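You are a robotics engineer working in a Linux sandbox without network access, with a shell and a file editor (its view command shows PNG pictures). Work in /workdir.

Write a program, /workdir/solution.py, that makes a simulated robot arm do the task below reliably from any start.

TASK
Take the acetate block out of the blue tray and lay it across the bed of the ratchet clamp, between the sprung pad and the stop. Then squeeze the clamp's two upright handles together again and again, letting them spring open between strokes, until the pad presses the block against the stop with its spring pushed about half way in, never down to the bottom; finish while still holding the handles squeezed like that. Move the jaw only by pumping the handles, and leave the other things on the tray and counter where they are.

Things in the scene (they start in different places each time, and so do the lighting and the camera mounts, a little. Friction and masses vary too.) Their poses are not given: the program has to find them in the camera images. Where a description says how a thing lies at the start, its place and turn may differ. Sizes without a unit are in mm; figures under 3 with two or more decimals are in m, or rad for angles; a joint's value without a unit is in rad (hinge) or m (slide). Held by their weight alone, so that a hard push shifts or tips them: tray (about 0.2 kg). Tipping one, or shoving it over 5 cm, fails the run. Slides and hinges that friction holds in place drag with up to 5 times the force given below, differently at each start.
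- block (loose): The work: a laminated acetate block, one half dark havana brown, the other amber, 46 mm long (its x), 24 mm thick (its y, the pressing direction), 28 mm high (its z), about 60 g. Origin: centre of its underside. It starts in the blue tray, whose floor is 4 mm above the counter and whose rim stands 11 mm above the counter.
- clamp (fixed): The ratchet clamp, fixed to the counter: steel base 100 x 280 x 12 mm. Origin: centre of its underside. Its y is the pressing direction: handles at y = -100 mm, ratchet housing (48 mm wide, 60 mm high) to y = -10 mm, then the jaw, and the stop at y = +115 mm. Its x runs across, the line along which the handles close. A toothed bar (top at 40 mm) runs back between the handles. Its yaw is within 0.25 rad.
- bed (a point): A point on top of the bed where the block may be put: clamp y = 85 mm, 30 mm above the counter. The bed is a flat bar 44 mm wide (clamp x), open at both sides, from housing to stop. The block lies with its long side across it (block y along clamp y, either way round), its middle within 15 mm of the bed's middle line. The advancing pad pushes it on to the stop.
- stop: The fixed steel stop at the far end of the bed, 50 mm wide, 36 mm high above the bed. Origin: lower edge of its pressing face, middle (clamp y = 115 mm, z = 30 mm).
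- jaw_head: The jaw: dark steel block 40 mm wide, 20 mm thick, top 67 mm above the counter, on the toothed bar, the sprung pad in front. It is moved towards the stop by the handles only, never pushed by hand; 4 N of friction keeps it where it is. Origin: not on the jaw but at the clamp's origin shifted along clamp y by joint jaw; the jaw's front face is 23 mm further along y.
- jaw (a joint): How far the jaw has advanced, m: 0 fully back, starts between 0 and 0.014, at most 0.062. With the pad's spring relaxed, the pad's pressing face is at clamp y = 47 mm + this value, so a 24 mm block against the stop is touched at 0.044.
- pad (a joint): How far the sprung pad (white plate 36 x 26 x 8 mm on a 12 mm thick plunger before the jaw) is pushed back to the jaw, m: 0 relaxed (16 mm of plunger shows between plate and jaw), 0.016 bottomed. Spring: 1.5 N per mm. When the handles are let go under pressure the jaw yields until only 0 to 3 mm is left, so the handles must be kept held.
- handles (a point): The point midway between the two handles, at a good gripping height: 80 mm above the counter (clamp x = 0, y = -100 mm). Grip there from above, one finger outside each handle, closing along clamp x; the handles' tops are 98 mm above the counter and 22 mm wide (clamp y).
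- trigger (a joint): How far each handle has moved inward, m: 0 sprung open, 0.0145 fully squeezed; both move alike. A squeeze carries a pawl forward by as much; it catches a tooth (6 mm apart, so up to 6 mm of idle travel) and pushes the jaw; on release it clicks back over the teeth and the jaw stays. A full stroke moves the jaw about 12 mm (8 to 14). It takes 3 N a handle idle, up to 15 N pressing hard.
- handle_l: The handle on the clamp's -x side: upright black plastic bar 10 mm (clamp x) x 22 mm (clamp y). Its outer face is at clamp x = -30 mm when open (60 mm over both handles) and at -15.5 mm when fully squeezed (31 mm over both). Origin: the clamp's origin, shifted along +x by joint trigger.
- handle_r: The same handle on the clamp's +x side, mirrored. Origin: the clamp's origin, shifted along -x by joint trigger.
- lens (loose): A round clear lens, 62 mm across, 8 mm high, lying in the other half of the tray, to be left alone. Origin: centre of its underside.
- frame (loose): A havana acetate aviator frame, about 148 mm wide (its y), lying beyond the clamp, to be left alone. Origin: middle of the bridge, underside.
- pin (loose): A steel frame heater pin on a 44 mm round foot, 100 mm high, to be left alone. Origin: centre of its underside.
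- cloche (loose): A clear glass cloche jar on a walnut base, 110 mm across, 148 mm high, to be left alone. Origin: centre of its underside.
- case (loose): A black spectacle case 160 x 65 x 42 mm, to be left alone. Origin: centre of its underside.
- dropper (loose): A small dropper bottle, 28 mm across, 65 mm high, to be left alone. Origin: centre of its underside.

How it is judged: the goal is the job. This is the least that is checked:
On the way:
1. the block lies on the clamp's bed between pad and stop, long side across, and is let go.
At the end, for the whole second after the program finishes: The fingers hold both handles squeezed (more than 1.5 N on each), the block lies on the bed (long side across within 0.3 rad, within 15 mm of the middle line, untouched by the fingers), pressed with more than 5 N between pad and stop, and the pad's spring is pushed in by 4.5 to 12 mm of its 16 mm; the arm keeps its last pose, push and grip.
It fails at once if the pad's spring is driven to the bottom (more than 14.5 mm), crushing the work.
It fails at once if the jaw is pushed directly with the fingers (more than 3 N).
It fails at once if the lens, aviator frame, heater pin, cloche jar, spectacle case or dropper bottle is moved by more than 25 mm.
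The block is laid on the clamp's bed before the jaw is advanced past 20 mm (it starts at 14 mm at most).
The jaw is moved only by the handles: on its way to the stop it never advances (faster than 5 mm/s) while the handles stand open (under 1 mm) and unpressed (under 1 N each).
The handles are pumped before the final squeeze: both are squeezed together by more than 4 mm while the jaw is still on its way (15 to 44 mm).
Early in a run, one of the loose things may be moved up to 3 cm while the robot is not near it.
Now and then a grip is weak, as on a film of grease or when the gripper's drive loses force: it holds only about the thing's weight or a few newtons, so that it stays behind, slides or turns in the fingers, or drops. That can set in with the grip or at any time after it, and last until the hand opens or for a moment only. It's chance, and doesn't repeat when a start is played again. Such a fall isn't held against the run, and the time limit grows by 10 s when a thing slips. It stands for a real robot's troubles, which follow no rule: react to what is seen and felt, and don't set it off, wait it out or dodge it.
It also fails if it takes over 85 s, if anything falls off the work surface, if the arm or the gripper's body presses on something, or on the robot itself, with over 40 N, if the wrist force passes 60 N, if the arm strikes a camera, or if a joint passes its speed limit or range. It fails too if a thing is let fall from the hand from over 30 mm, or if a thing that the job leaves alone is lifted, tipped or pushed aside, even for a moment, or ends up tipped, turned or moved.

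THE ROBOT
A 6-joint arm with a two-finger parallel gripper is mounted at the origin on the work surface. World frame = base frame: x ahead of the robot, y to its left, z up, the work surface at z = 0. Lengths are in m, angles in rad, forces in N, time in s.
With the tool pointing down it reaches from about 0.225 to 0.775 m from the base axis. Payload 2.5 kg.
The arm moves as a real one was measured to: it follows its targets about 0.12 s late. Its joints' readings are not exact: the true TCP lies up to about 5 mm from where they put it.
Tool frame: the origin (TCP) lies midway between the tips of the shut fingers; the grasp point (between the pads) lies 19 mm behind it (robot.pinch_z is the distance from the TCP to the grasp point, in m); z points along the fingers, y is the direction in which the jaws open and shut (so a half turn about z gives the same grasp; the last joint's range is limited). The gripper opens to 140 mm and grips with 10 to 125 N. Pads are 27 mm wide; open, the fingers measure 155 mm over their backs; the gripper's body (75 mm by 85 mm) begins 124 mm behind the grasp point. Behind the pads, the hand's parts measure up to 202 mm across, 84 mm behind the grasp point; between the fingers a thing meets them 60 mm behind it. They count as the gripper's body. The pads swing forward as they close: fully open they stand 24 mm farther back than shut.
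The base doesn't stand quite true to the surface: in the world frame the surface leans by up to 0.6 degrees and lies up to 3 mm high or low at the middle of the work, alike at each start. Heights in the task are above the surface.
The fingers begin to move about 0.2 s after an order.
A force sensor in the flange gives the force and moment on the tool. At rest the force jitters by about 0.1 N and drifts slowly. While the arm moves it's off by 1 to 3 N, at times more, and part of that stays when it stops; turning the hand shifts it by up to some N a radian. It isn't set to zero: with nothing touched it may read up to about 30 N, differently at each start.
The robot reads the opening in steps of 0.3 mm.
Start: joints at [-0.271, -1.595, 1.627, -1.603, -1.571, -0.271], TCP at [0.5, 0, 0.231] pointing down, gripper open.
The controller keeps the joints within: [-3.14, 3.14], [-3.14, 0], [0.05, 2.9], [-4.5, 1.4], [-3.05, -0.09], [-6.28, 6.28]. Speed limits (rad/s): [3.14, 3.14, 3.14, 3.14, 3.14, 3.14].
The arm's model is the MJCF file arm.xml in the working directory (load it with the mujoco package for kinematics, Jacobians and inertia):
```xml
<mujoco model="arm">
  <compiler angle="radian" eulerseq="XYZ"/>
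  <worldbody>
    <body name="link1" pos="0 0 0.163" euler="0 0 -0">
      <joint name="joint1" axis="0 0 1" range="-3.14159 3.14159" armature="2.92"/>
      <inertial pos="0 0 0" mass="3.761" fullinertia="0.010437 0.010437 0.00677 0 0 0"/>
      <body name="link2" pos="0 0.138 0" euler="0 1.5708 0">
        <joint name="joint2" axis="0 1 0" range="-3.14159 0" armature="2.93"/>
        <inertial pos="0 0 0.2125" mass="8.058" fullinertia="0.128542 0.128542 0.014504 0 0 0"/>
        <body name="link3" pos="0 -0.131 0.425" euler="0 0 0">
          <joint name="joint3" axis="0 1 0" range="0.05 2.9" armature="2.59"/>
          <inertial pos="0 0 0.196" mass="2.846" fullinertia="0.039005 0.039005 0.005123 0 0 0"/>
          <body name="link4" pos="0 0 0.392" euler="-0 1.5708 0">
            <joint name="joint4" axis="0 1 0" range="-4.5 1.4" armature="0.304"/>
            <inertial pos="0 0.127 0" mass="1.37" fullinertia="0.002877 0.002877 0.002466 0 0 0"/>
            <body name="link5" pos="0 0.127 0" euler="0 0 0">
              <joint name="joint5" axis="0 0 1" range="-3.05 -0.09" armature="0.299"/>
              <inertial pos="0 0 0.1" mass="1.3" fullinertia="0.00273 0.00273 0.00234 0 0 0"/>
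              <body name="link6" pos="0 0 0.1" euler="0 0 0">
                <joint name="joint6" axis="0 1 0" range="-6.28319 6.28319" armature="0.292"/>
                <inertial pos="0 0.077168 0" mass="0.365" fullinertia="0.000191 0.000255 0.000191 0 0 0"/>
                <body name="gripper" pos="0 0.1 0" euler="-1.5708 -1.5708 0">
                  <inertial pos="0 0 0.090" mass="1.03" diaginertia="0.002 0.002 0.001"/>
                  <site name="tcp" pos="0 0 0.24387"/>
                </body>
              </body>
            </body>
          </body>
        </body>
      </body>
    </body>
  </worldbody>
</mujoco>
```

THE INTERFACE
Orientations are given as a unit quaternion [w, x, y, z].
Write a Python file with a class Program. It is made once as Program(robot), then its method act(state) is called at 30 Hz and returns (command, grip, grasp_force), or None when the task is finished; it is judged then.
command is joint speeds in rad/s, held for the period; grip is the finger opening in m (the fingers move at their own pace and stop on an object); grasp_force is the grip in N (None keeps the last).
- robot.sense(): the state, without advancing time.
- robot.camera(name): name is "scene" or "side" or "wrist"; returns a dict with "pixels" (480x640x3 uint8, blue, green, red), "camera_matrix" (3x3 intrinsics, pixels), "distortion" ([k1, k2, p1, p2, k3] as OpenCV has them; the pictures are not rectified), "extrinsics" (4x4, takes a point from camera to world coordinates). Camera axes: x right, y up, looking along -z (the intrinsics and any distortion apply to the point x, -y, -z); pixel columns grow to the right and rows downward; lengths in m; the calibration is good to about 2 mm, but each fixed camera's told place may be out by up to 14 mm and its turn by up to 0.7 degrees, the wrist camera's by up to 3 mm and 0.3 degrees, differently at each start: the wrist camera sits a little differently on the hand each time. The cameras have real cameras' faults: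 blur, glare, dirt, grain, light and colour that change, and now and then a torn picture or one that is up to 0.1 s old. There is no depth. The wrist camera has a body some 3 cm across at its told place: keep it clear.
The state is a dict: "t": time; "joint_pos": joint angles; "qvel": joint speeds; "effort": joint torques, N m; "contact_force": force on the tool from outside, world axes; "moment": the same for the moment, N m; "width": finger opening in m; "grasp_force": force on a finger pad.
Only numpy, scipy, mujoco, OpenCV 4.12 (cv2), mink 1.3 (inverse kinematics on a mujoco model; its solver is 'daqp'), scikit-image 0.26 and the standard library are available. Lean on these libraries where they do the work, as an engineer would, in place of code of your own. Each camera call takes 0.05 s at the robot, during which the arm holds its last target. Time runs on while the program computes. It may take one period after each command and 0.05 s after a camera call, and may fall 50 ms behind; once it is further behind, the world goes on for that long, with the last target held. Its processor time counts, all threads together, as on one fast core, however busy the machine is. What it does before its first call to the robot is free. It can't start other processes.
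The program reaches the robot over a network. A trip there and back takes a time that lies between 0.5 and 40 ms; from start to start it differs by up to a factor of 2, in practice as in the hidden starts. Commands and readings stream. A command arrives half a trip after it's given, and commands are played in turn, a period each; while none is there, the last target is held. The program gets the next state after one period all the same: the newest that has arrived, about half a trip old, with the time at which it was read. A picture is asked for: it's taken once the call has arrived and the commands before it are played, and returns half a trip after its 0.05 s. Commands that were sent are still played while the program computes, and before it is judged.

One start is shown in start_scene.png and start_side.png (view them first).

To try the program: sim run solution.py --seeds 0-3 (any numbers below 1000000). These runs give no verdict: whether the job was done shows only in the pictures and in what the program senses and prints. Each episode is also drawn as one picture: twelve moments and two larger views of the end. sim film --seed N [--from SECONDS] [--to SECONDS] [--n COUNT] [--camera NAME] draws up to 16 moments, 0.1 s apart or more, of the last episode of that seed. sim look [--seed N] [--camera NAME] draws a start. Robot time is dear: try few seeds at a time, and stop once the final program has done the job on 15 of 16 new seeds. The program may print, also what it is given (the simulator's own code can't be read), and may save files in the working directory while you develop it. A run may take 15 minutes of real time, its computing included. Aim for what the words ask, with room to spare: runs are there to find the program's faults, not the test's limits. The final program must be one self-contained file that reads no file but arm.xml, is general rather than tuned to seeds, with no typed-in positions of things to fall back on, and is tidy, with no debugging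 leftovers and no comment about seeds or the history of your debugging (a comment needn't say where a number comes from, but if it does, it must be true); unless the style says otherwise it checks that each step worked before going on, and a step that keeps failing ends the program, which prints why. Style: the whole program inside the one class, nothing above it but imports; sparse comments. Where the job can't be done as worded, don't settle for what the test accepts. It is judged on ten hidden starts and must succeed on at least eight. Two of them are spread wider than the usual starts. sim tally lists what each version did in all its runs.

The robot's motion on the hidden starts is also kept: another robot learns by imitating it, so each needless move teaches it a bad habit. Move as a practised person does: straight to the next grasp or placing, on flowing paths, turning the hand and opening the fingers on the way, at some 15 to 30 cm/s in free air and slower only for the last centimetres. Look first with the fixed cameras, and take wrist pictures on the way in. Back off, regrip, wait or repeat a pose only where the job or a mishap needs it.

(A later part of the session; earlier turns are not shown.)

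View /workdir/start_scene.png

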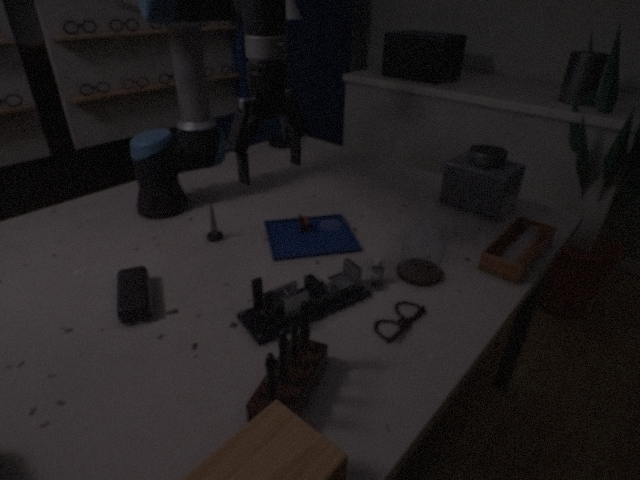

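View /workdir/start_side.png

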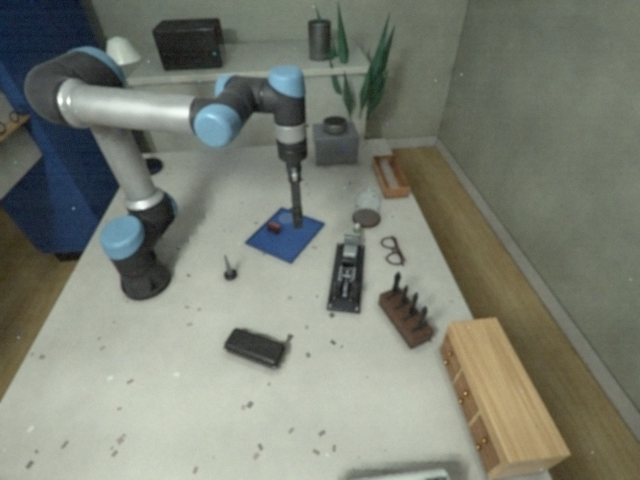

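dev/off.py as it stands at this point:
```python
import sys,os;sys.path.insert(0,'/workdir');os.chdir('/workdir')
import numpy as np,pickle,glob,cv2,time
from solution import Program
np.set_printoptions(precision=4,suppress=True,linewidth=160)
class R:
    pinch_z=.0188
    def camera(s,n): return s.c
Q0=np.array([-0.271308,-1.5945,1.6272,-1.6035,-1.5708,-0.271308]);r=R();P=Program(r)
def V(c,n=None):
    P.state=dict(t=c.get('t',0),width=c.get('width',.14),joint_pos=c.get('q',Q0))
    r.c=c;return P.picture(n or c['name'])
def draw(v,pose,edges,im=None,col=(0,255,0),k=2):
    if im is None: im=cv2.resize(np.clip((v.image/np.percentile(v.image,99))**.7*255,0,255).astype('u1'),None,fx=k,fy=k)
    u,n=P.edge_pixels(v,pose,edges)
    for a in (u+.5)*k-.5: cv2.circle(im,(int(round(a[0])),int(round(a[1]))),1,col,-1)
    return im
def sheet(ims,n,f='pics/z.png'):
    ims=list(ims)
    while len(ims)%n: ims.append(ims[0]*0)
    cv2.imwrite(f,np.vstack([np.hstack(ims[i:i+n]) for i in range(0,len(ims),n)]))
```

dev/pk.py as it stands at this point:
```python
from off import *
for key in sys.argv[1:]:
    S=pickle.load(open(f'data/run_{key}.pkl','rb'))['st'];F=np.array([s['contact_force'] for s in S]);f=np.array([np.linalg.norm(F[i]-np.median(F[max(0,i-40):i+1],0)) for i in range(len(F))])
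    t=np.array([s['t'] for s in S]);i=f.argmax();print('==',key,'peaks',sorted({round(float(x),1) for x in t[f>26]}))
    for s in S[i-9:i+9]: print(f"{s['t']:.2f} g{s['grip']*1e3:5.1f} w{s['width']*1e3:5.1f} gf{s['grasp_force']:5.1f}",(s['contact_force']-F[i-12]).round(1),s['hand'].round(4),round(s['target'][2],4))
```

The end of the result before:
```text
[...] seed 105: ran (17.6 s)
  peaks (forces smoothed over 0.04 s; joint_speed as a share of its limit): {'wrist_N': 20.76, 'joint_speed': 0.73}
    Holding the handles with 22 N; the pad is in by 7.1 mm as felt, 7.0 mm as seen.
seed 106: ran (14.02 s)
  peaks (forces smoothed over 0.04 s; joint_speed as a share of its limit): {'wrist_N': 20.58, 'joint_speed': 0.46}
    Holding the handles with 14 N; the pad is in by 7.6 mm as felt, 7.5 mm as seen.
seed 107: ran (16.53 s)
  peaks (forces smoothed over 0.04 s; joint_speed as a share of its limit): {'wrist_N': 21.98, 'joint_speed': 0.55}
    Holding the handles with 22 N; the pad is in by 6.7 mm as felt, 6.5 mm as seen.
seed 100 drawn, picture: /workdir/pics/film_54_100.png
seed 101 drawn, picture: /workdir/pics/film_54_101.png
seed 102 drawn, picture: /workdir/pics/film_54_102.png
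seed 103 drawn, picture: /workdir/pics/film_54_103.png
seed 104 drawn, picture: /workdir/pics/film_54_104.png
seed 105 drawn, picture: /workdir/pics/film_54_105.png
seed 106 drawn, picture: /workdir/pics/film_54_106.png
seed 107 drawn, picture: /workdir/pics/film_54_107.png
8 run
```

```bash
cd /workdir; sim run solution.py --seeds 108-115 | grep -v 'printed\|drawn'; python - <<'E'
import cv2,glob,numpy as np
fs=[sorted(glob.glob(f'pics/film_*_{s}.png'))[-1] for s in range(100,116)]
o=[]
for s,f in zip(range(100,116),fs):
    im=cv2.imread(f);a=cv2.resize(im[675+70:675+370,600+170:600+470],(480,480),interpolation=cv2.INTER_CUBIC).astype('f4');a=np.clip(a/np.percentile(a,97)*230,0,255).astype('u1');cv2.putText(a,str(s),(5,25),0,.8,(0,0,255),2);o.append(a)
cv2.imwrite('pics/ends.png',np.vstack([np.hstack(o[i:i+4]) for i in range(0,16,4)]))
o=[]
for s,f in zip(range(100,116),fs):
    im=cv2.imread(f);a=np.hstack([im[70:215,40:270],im[450+70:450+215,940:1170]]).astype('f4');a=cv2.resize(np.clip(a/np.percentile(a,97)*230,0,255).astype('u1'),None,fx=1.45,fy=1.45,interpolation=cv2.INTER_CUBIC);cv2.putText(a,str(s),(5,25),0,.8,(0,0,255),2);o.append(a)
o+=[o[0]*0]*2
cv2.imwrite('pics/ba.png',np.vstack([np.hstack(o[i:i+3]) for i in range(0,18,3)]))
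E
sim tally | tail -20
```

View /workdir/pics/ends.png

View /workdir/pics/ba.png

```text
seed 108: ran (16.43 s)
  peaks (forces smoothed over 0.04 s; joint_speed as a share of its limit): {'wrist_N': 19.73, 'joint_speed': 0.35}
    Holding the handles with 22 N; the pad is in by 7.0 mm as felt, 6.5 mm as seen.
seed 109: ran (16.69 s)
  peaks (forces smoothed over 0.04 s; joint_speed as a share of its limit): {'wrist_N': 20.2, 'joint_speed': 0.63}
    Holding the handles with 22 N; the pad is in by 7.2 mm as felt, 7.0 mm as seen.
seed 110: ran (18.15 s)
  peaks (forces smoothed over 0.04 s; joint_speed as a share of its limit): {'wrist_N': 20.83, 'joint_speed': 0.42}
    Holding the handles with 21 N; the pad is in by 6.9 mm as felt, 6.5 mm as seen.
seed 111: ran (17.97 s)
  peaks (forces smoothed over 0.04 s; joint_speed as a share of its limit): {'wrist_N': 20.78, 'joint_speed': 0.53}
    Holding the handles with 20 N; the pad is in by 7.1 mm as felt, 6.5 mm as seen.
seed 112: ran (14.42 s)
  peaks (forces smoothed over 0.04 s; joint_speed as a share of its limit): {'wrist_N': 21.97, 'joint_speed': 0.33}
    Holding the handles with 8 N; the pad is in by 7.6 mm as felt, 6.8 mm as seen.
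seed 113: ran (15.93 s, 0.05 s of it while the program computed)
  peaks (forces smoothed over 0.04 s; joint_speed as a share of its limit): {'wrist_N': 21.48, 'joint_speed': 0.62}
    Holding the handles with 22 N; the pad is in by 7.0 mm as felt, 6.3 mm as seen.
seed 114: ran (14.87 s)
  peaks (forces smoothed over 0.04 s; joint_speed as a share of its limit): {'wrist_N': 22.91, 'joint_speed': 0.53}
    Holding the handles with 18 N; the pad is in by 7.3 mm as felt, 6.8 mm as seen.
seed 115: ran (15.44 s)
  peaks (forces smoothed over 0.04 s; joint_speed as a share of its limit): {'wrist_N': 23.2, 'joint_speed': 0.39}
    Holding the handles with 21 N; the pad is in by 7.1 mm as felt, 6.8 mm as seen.
8 run
version 1, dev/grab.py: 12 runs, on seeds 0-11; peak wrist force 0 N, highest fall 0 mm, largest shift of a thing to be left alone 0 mm
version 2, dev/rec.py: 2 runs, on seeds 0-1; peak wrist force 21 N, highest fall 0 mm, largest shift of a thing to be left alone 0 mm
version 3, dev/rec.py: 4 runs, on seeds 0-3; peak wrist force 23 N, highest fall 0 mm, largest shift of a thing to be left alone 0 mm
version 4, dev/rec.py: 4 runs, on seeds 0,4-6; peak wrist force 27 N, highest fall 0 mm, largest shift of a thing to be left alone 0 mm
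version 5, dev/inj.py: 4 runs, on seeds 7-10; peak wrist force 22 N, highest fall 102 mm, largest shift of a thing to be left alone 0 mm
version 6, dev/tip.py: 4 runs, on seeds 7-8,10-11; peak wrist force 23 N, highest fall 2 mm, largest shift of a thing to be left alone 0 mm
version 7, dev/rec.py: 8 runs, on seeds 20-27; peak wrist force 24 N, highest fall 0 mm, largest shift of a thing to be left alone 0 mm
version 8, dev/late.py: 4 runs, on seeds 20-21,24,26; peak wrist force 59 N, highest fall 41 mm, largest shift of a thing to be left alone 0 mm
version 9, dev/late.py: 4 runs, on seeds 21,24-26; peak wrist force 23 N, highest fall 38 mm, largest shift of a thing to be left alone 8 mm
version 10, solution.py as it stands: 16 runs, on seeds 100-115; peak wrist force 24 N, highest fall 0 mm, largest shift of a thing to be left alone 0 mm
```

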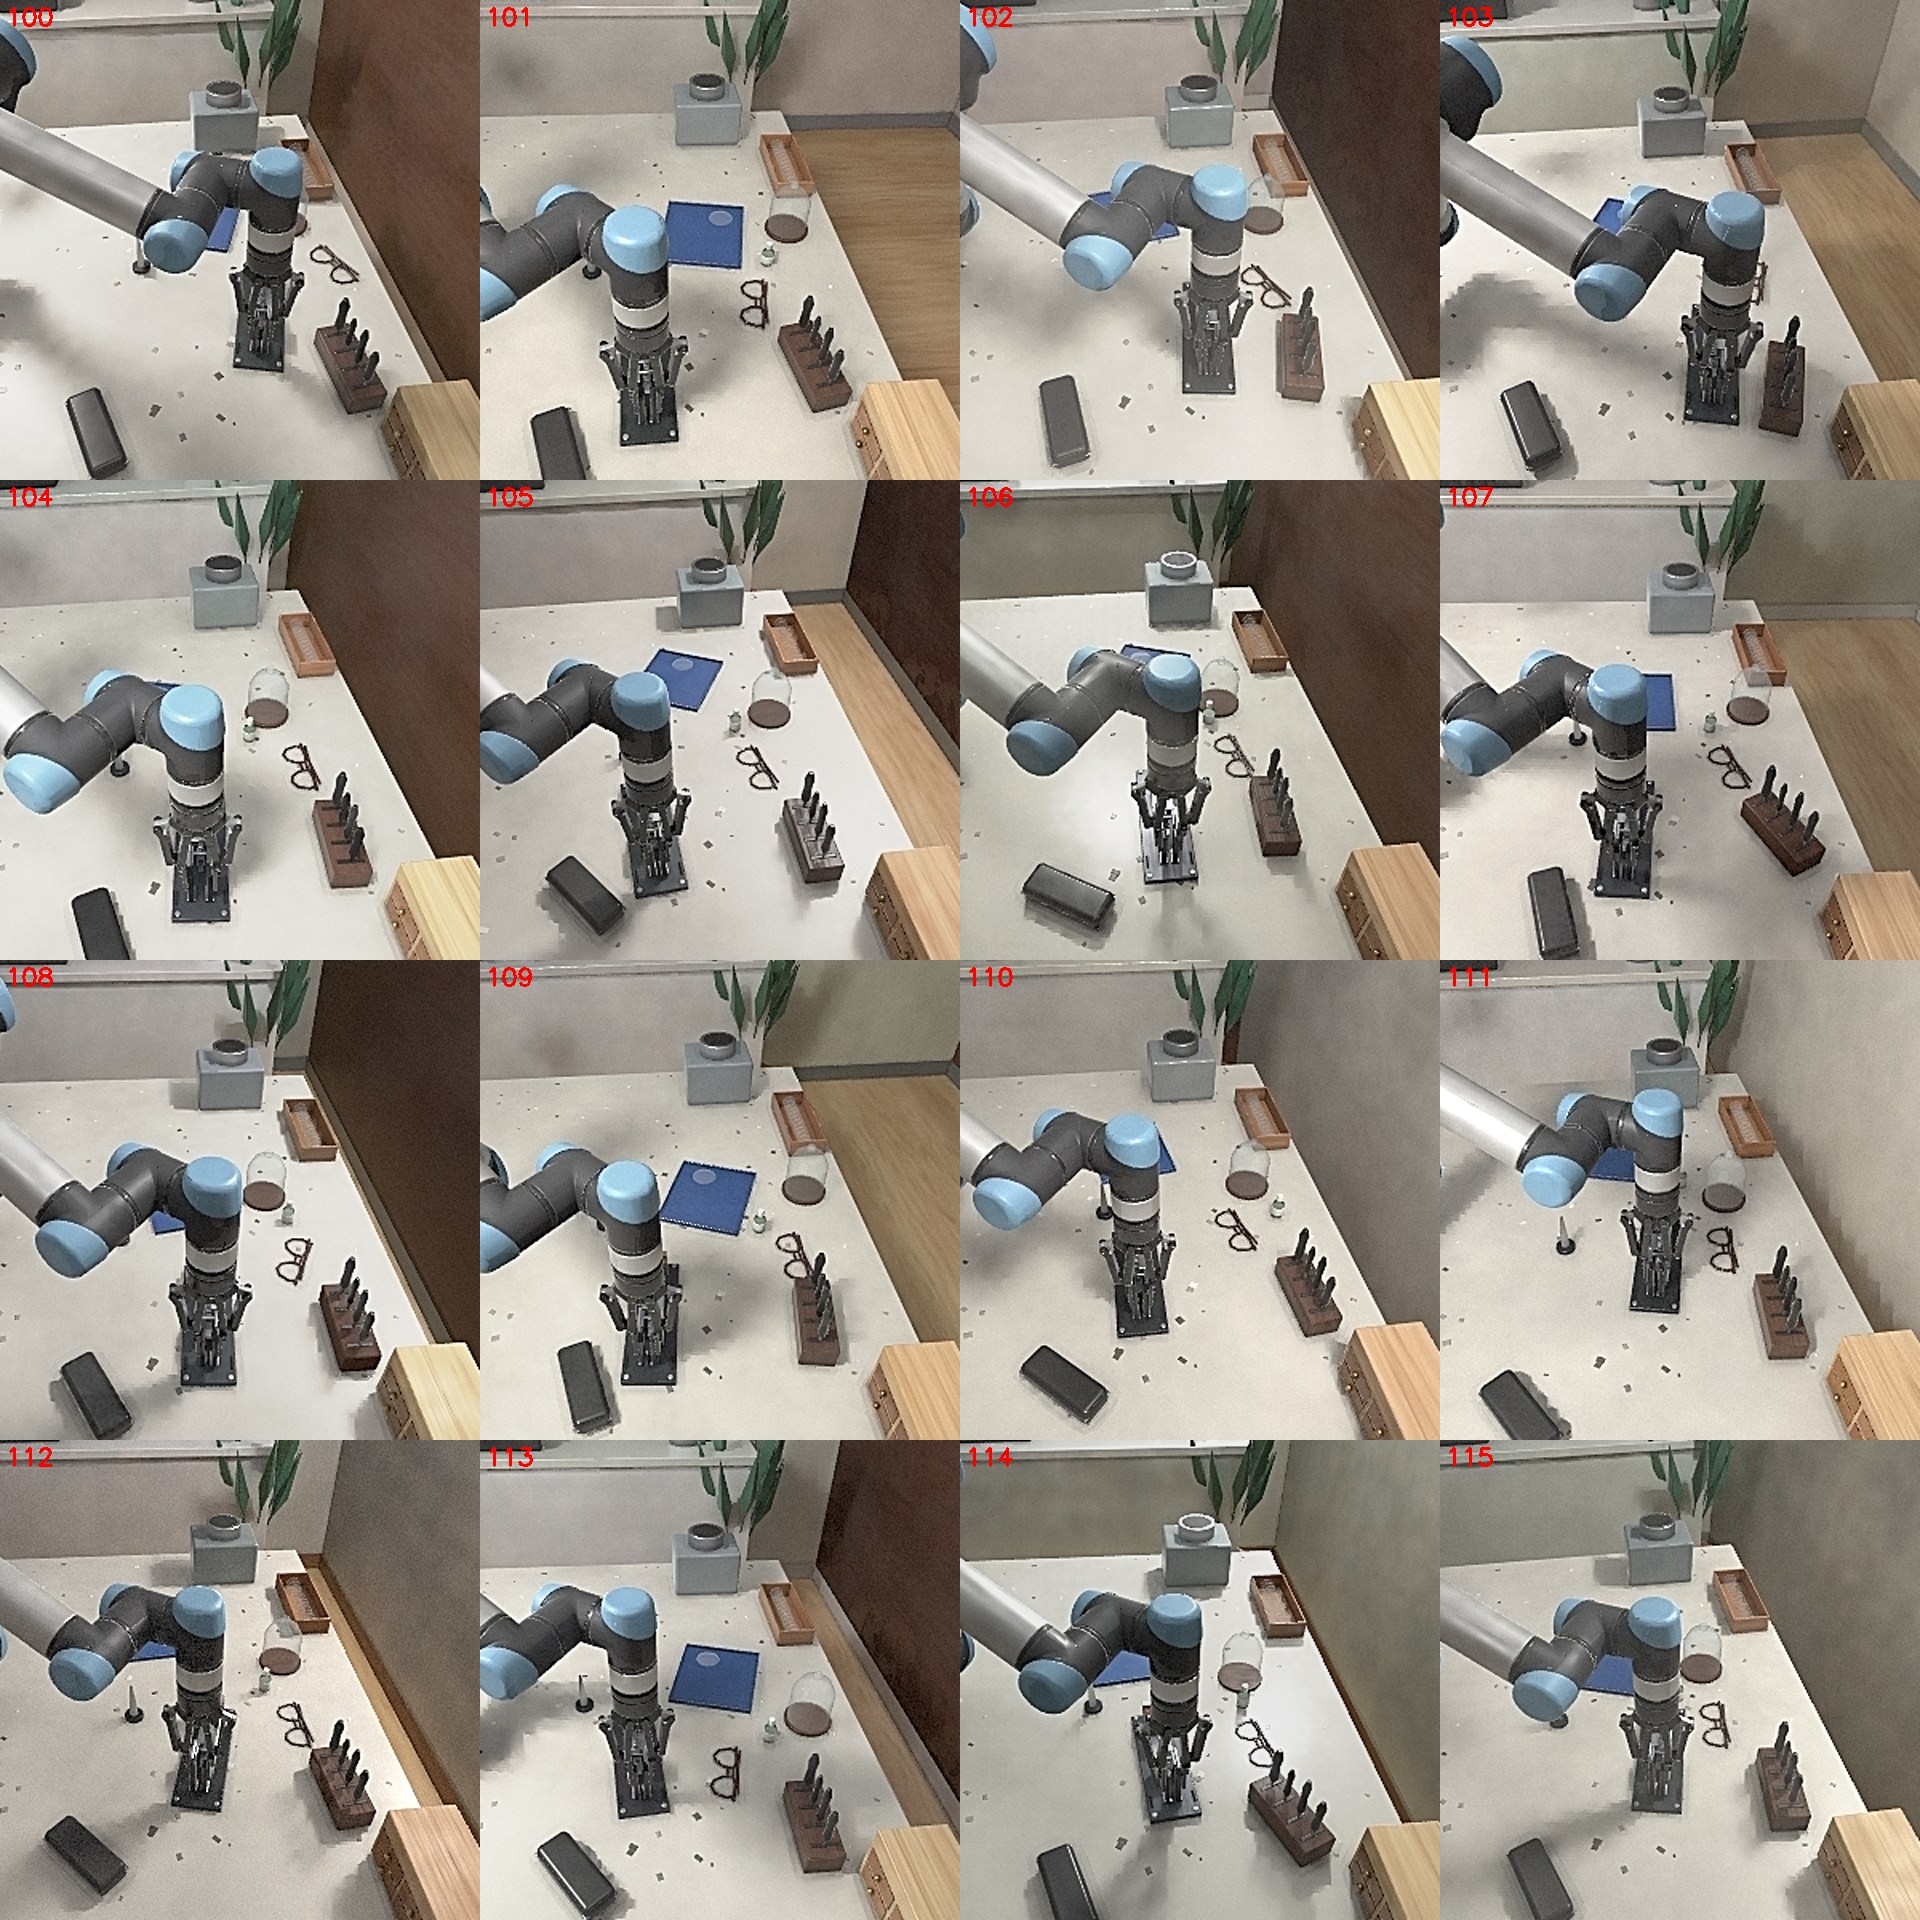

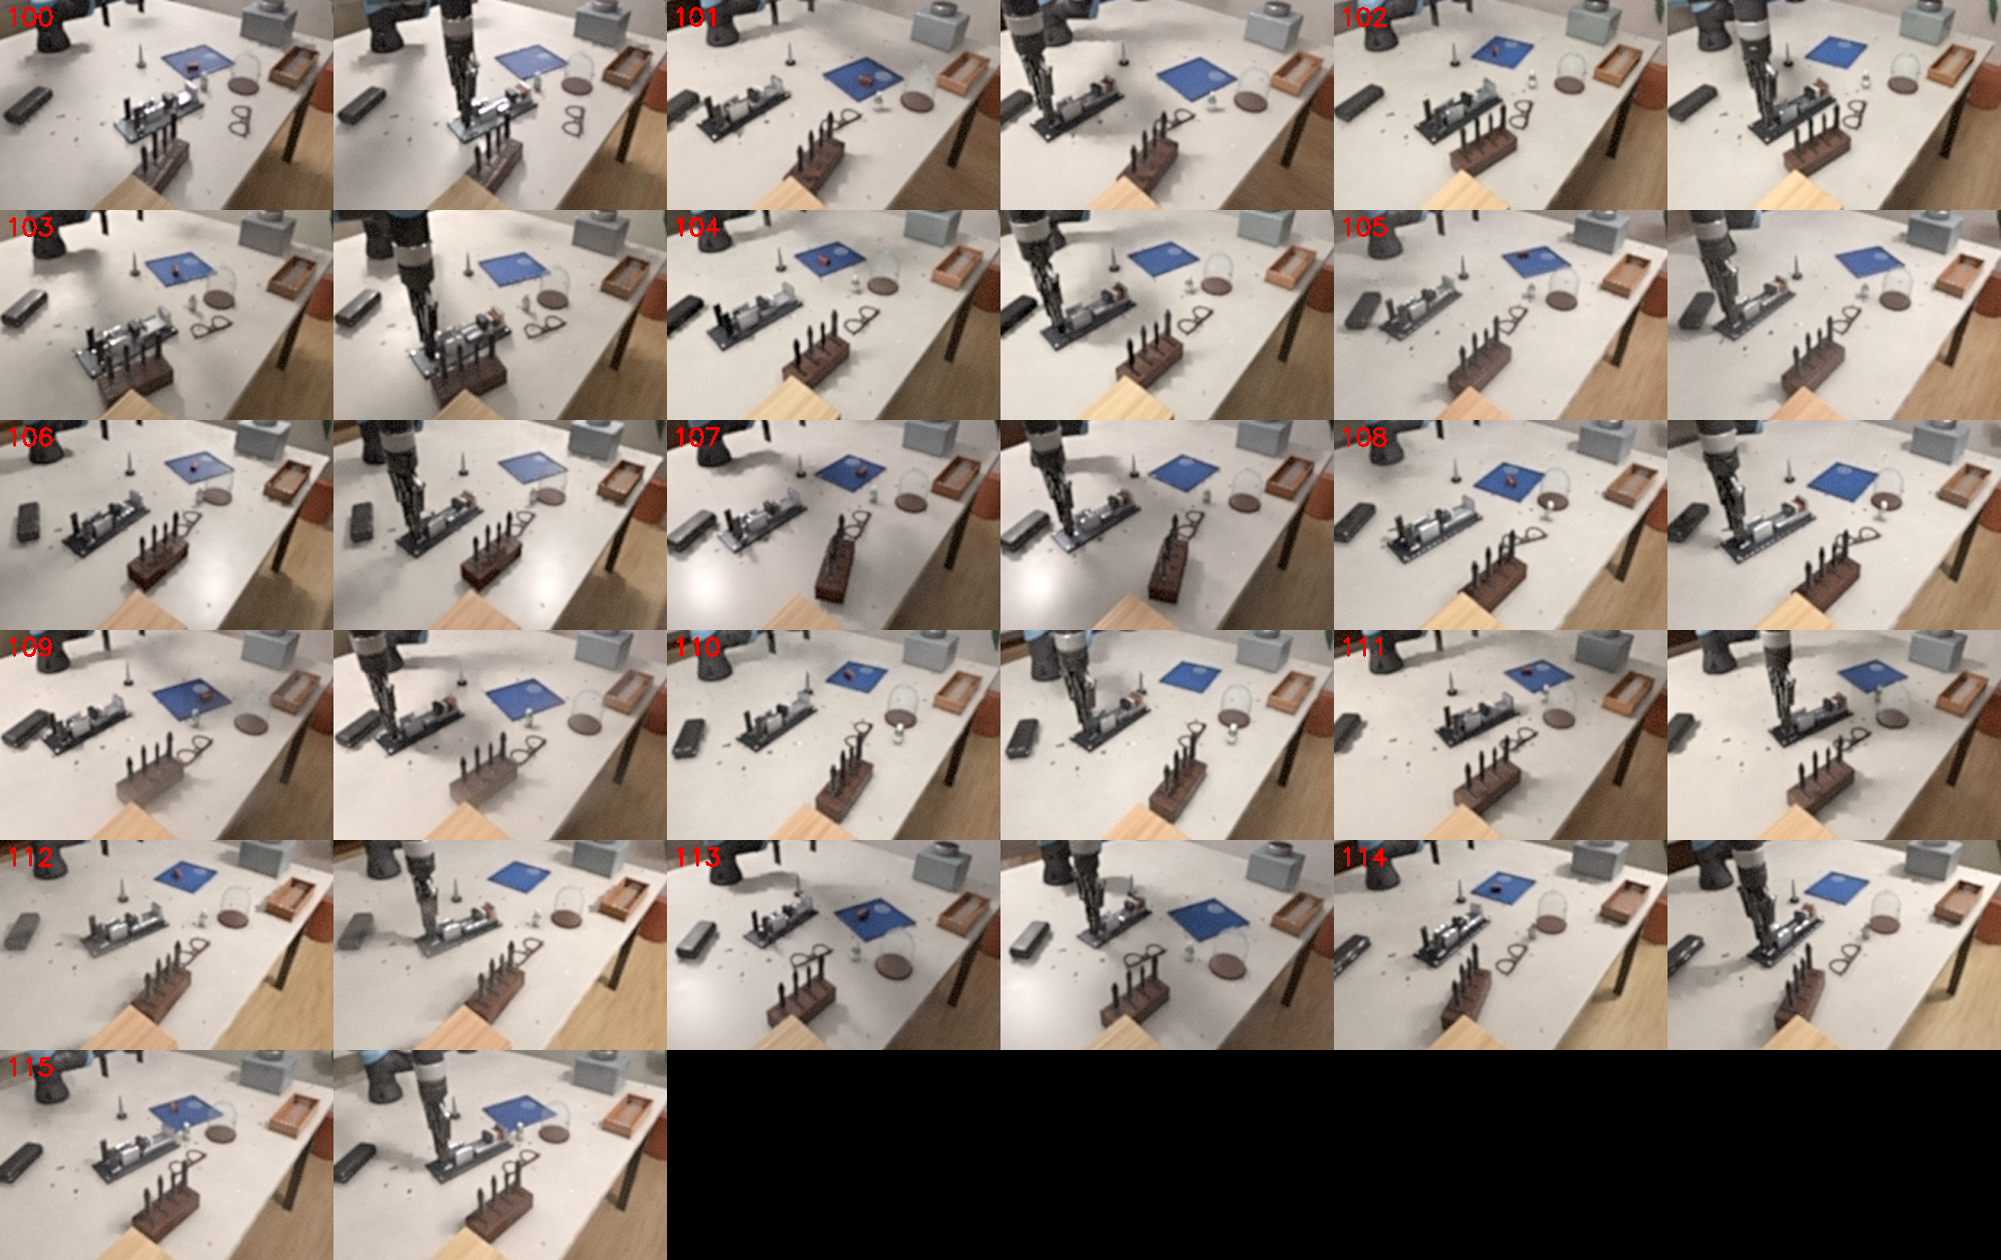

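```bash
cd /workdir; cat > dev/t11.py <<'E'
from off import *
o=[]
for key in ('75021','61984','13356'):
    d=pickle.load(open(f'data/run_{key}.pkl','rb'));W=[c for c in d['pics'] if c['name']=='wrist' and 5<c['t']<14][:6]
    for c in W:
        im=c['pixels'].astype('f4');im=np.clip((im/np.percentile(im,99))**.7*255,0,255).astype('u1');cv2.putText(im,f"{key} {c['t']:.2f}",(5,25),0,.9,(0,0,255),2);o.append(cv2.resize(im,None,fx=.55,fy=.55,interpolation=cv2.INTER_AREA))
sheet(o,6,'pics/t11.png')
E
python dev/t11.py; grep -n 'DEV\|seed\|print(' solution.py; wc -l solution.py
```

View /workdir/pics/t11.png

```text
67:            print(f"Stopped: {why}.")
90:                print(f"Trying again: {why}.")
400:        print(f"Holding the handles with {self.state['grasp_force']:.0f} N; "
840 solution.py
```

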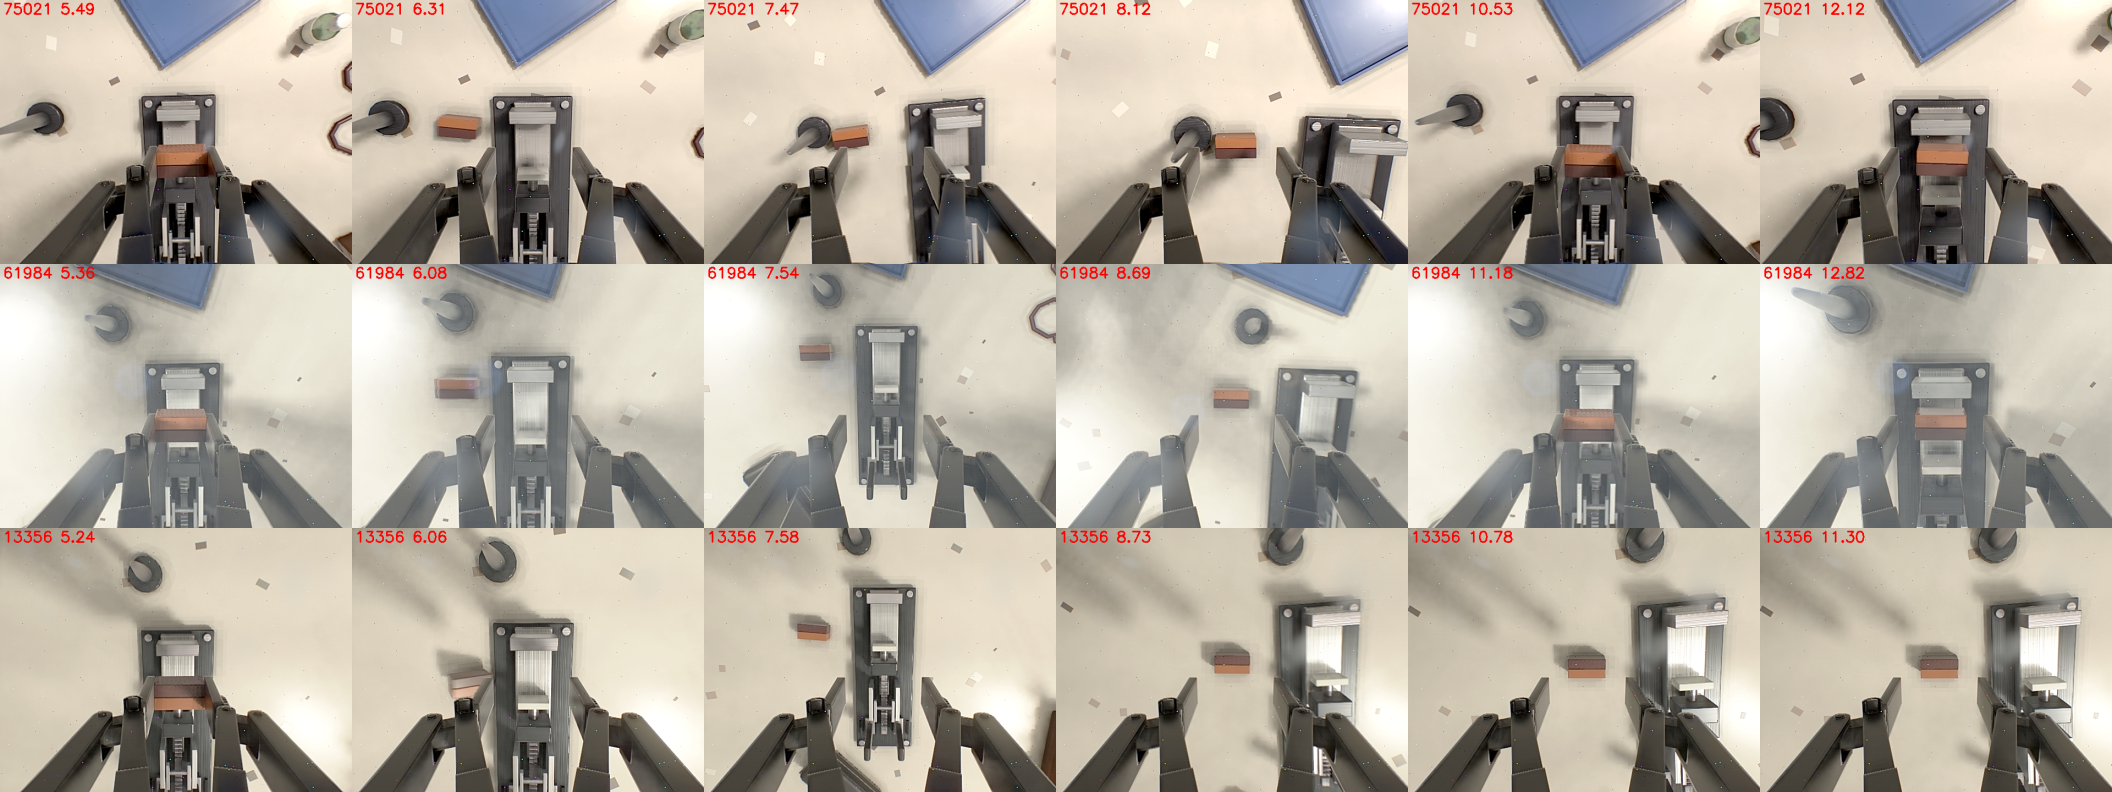

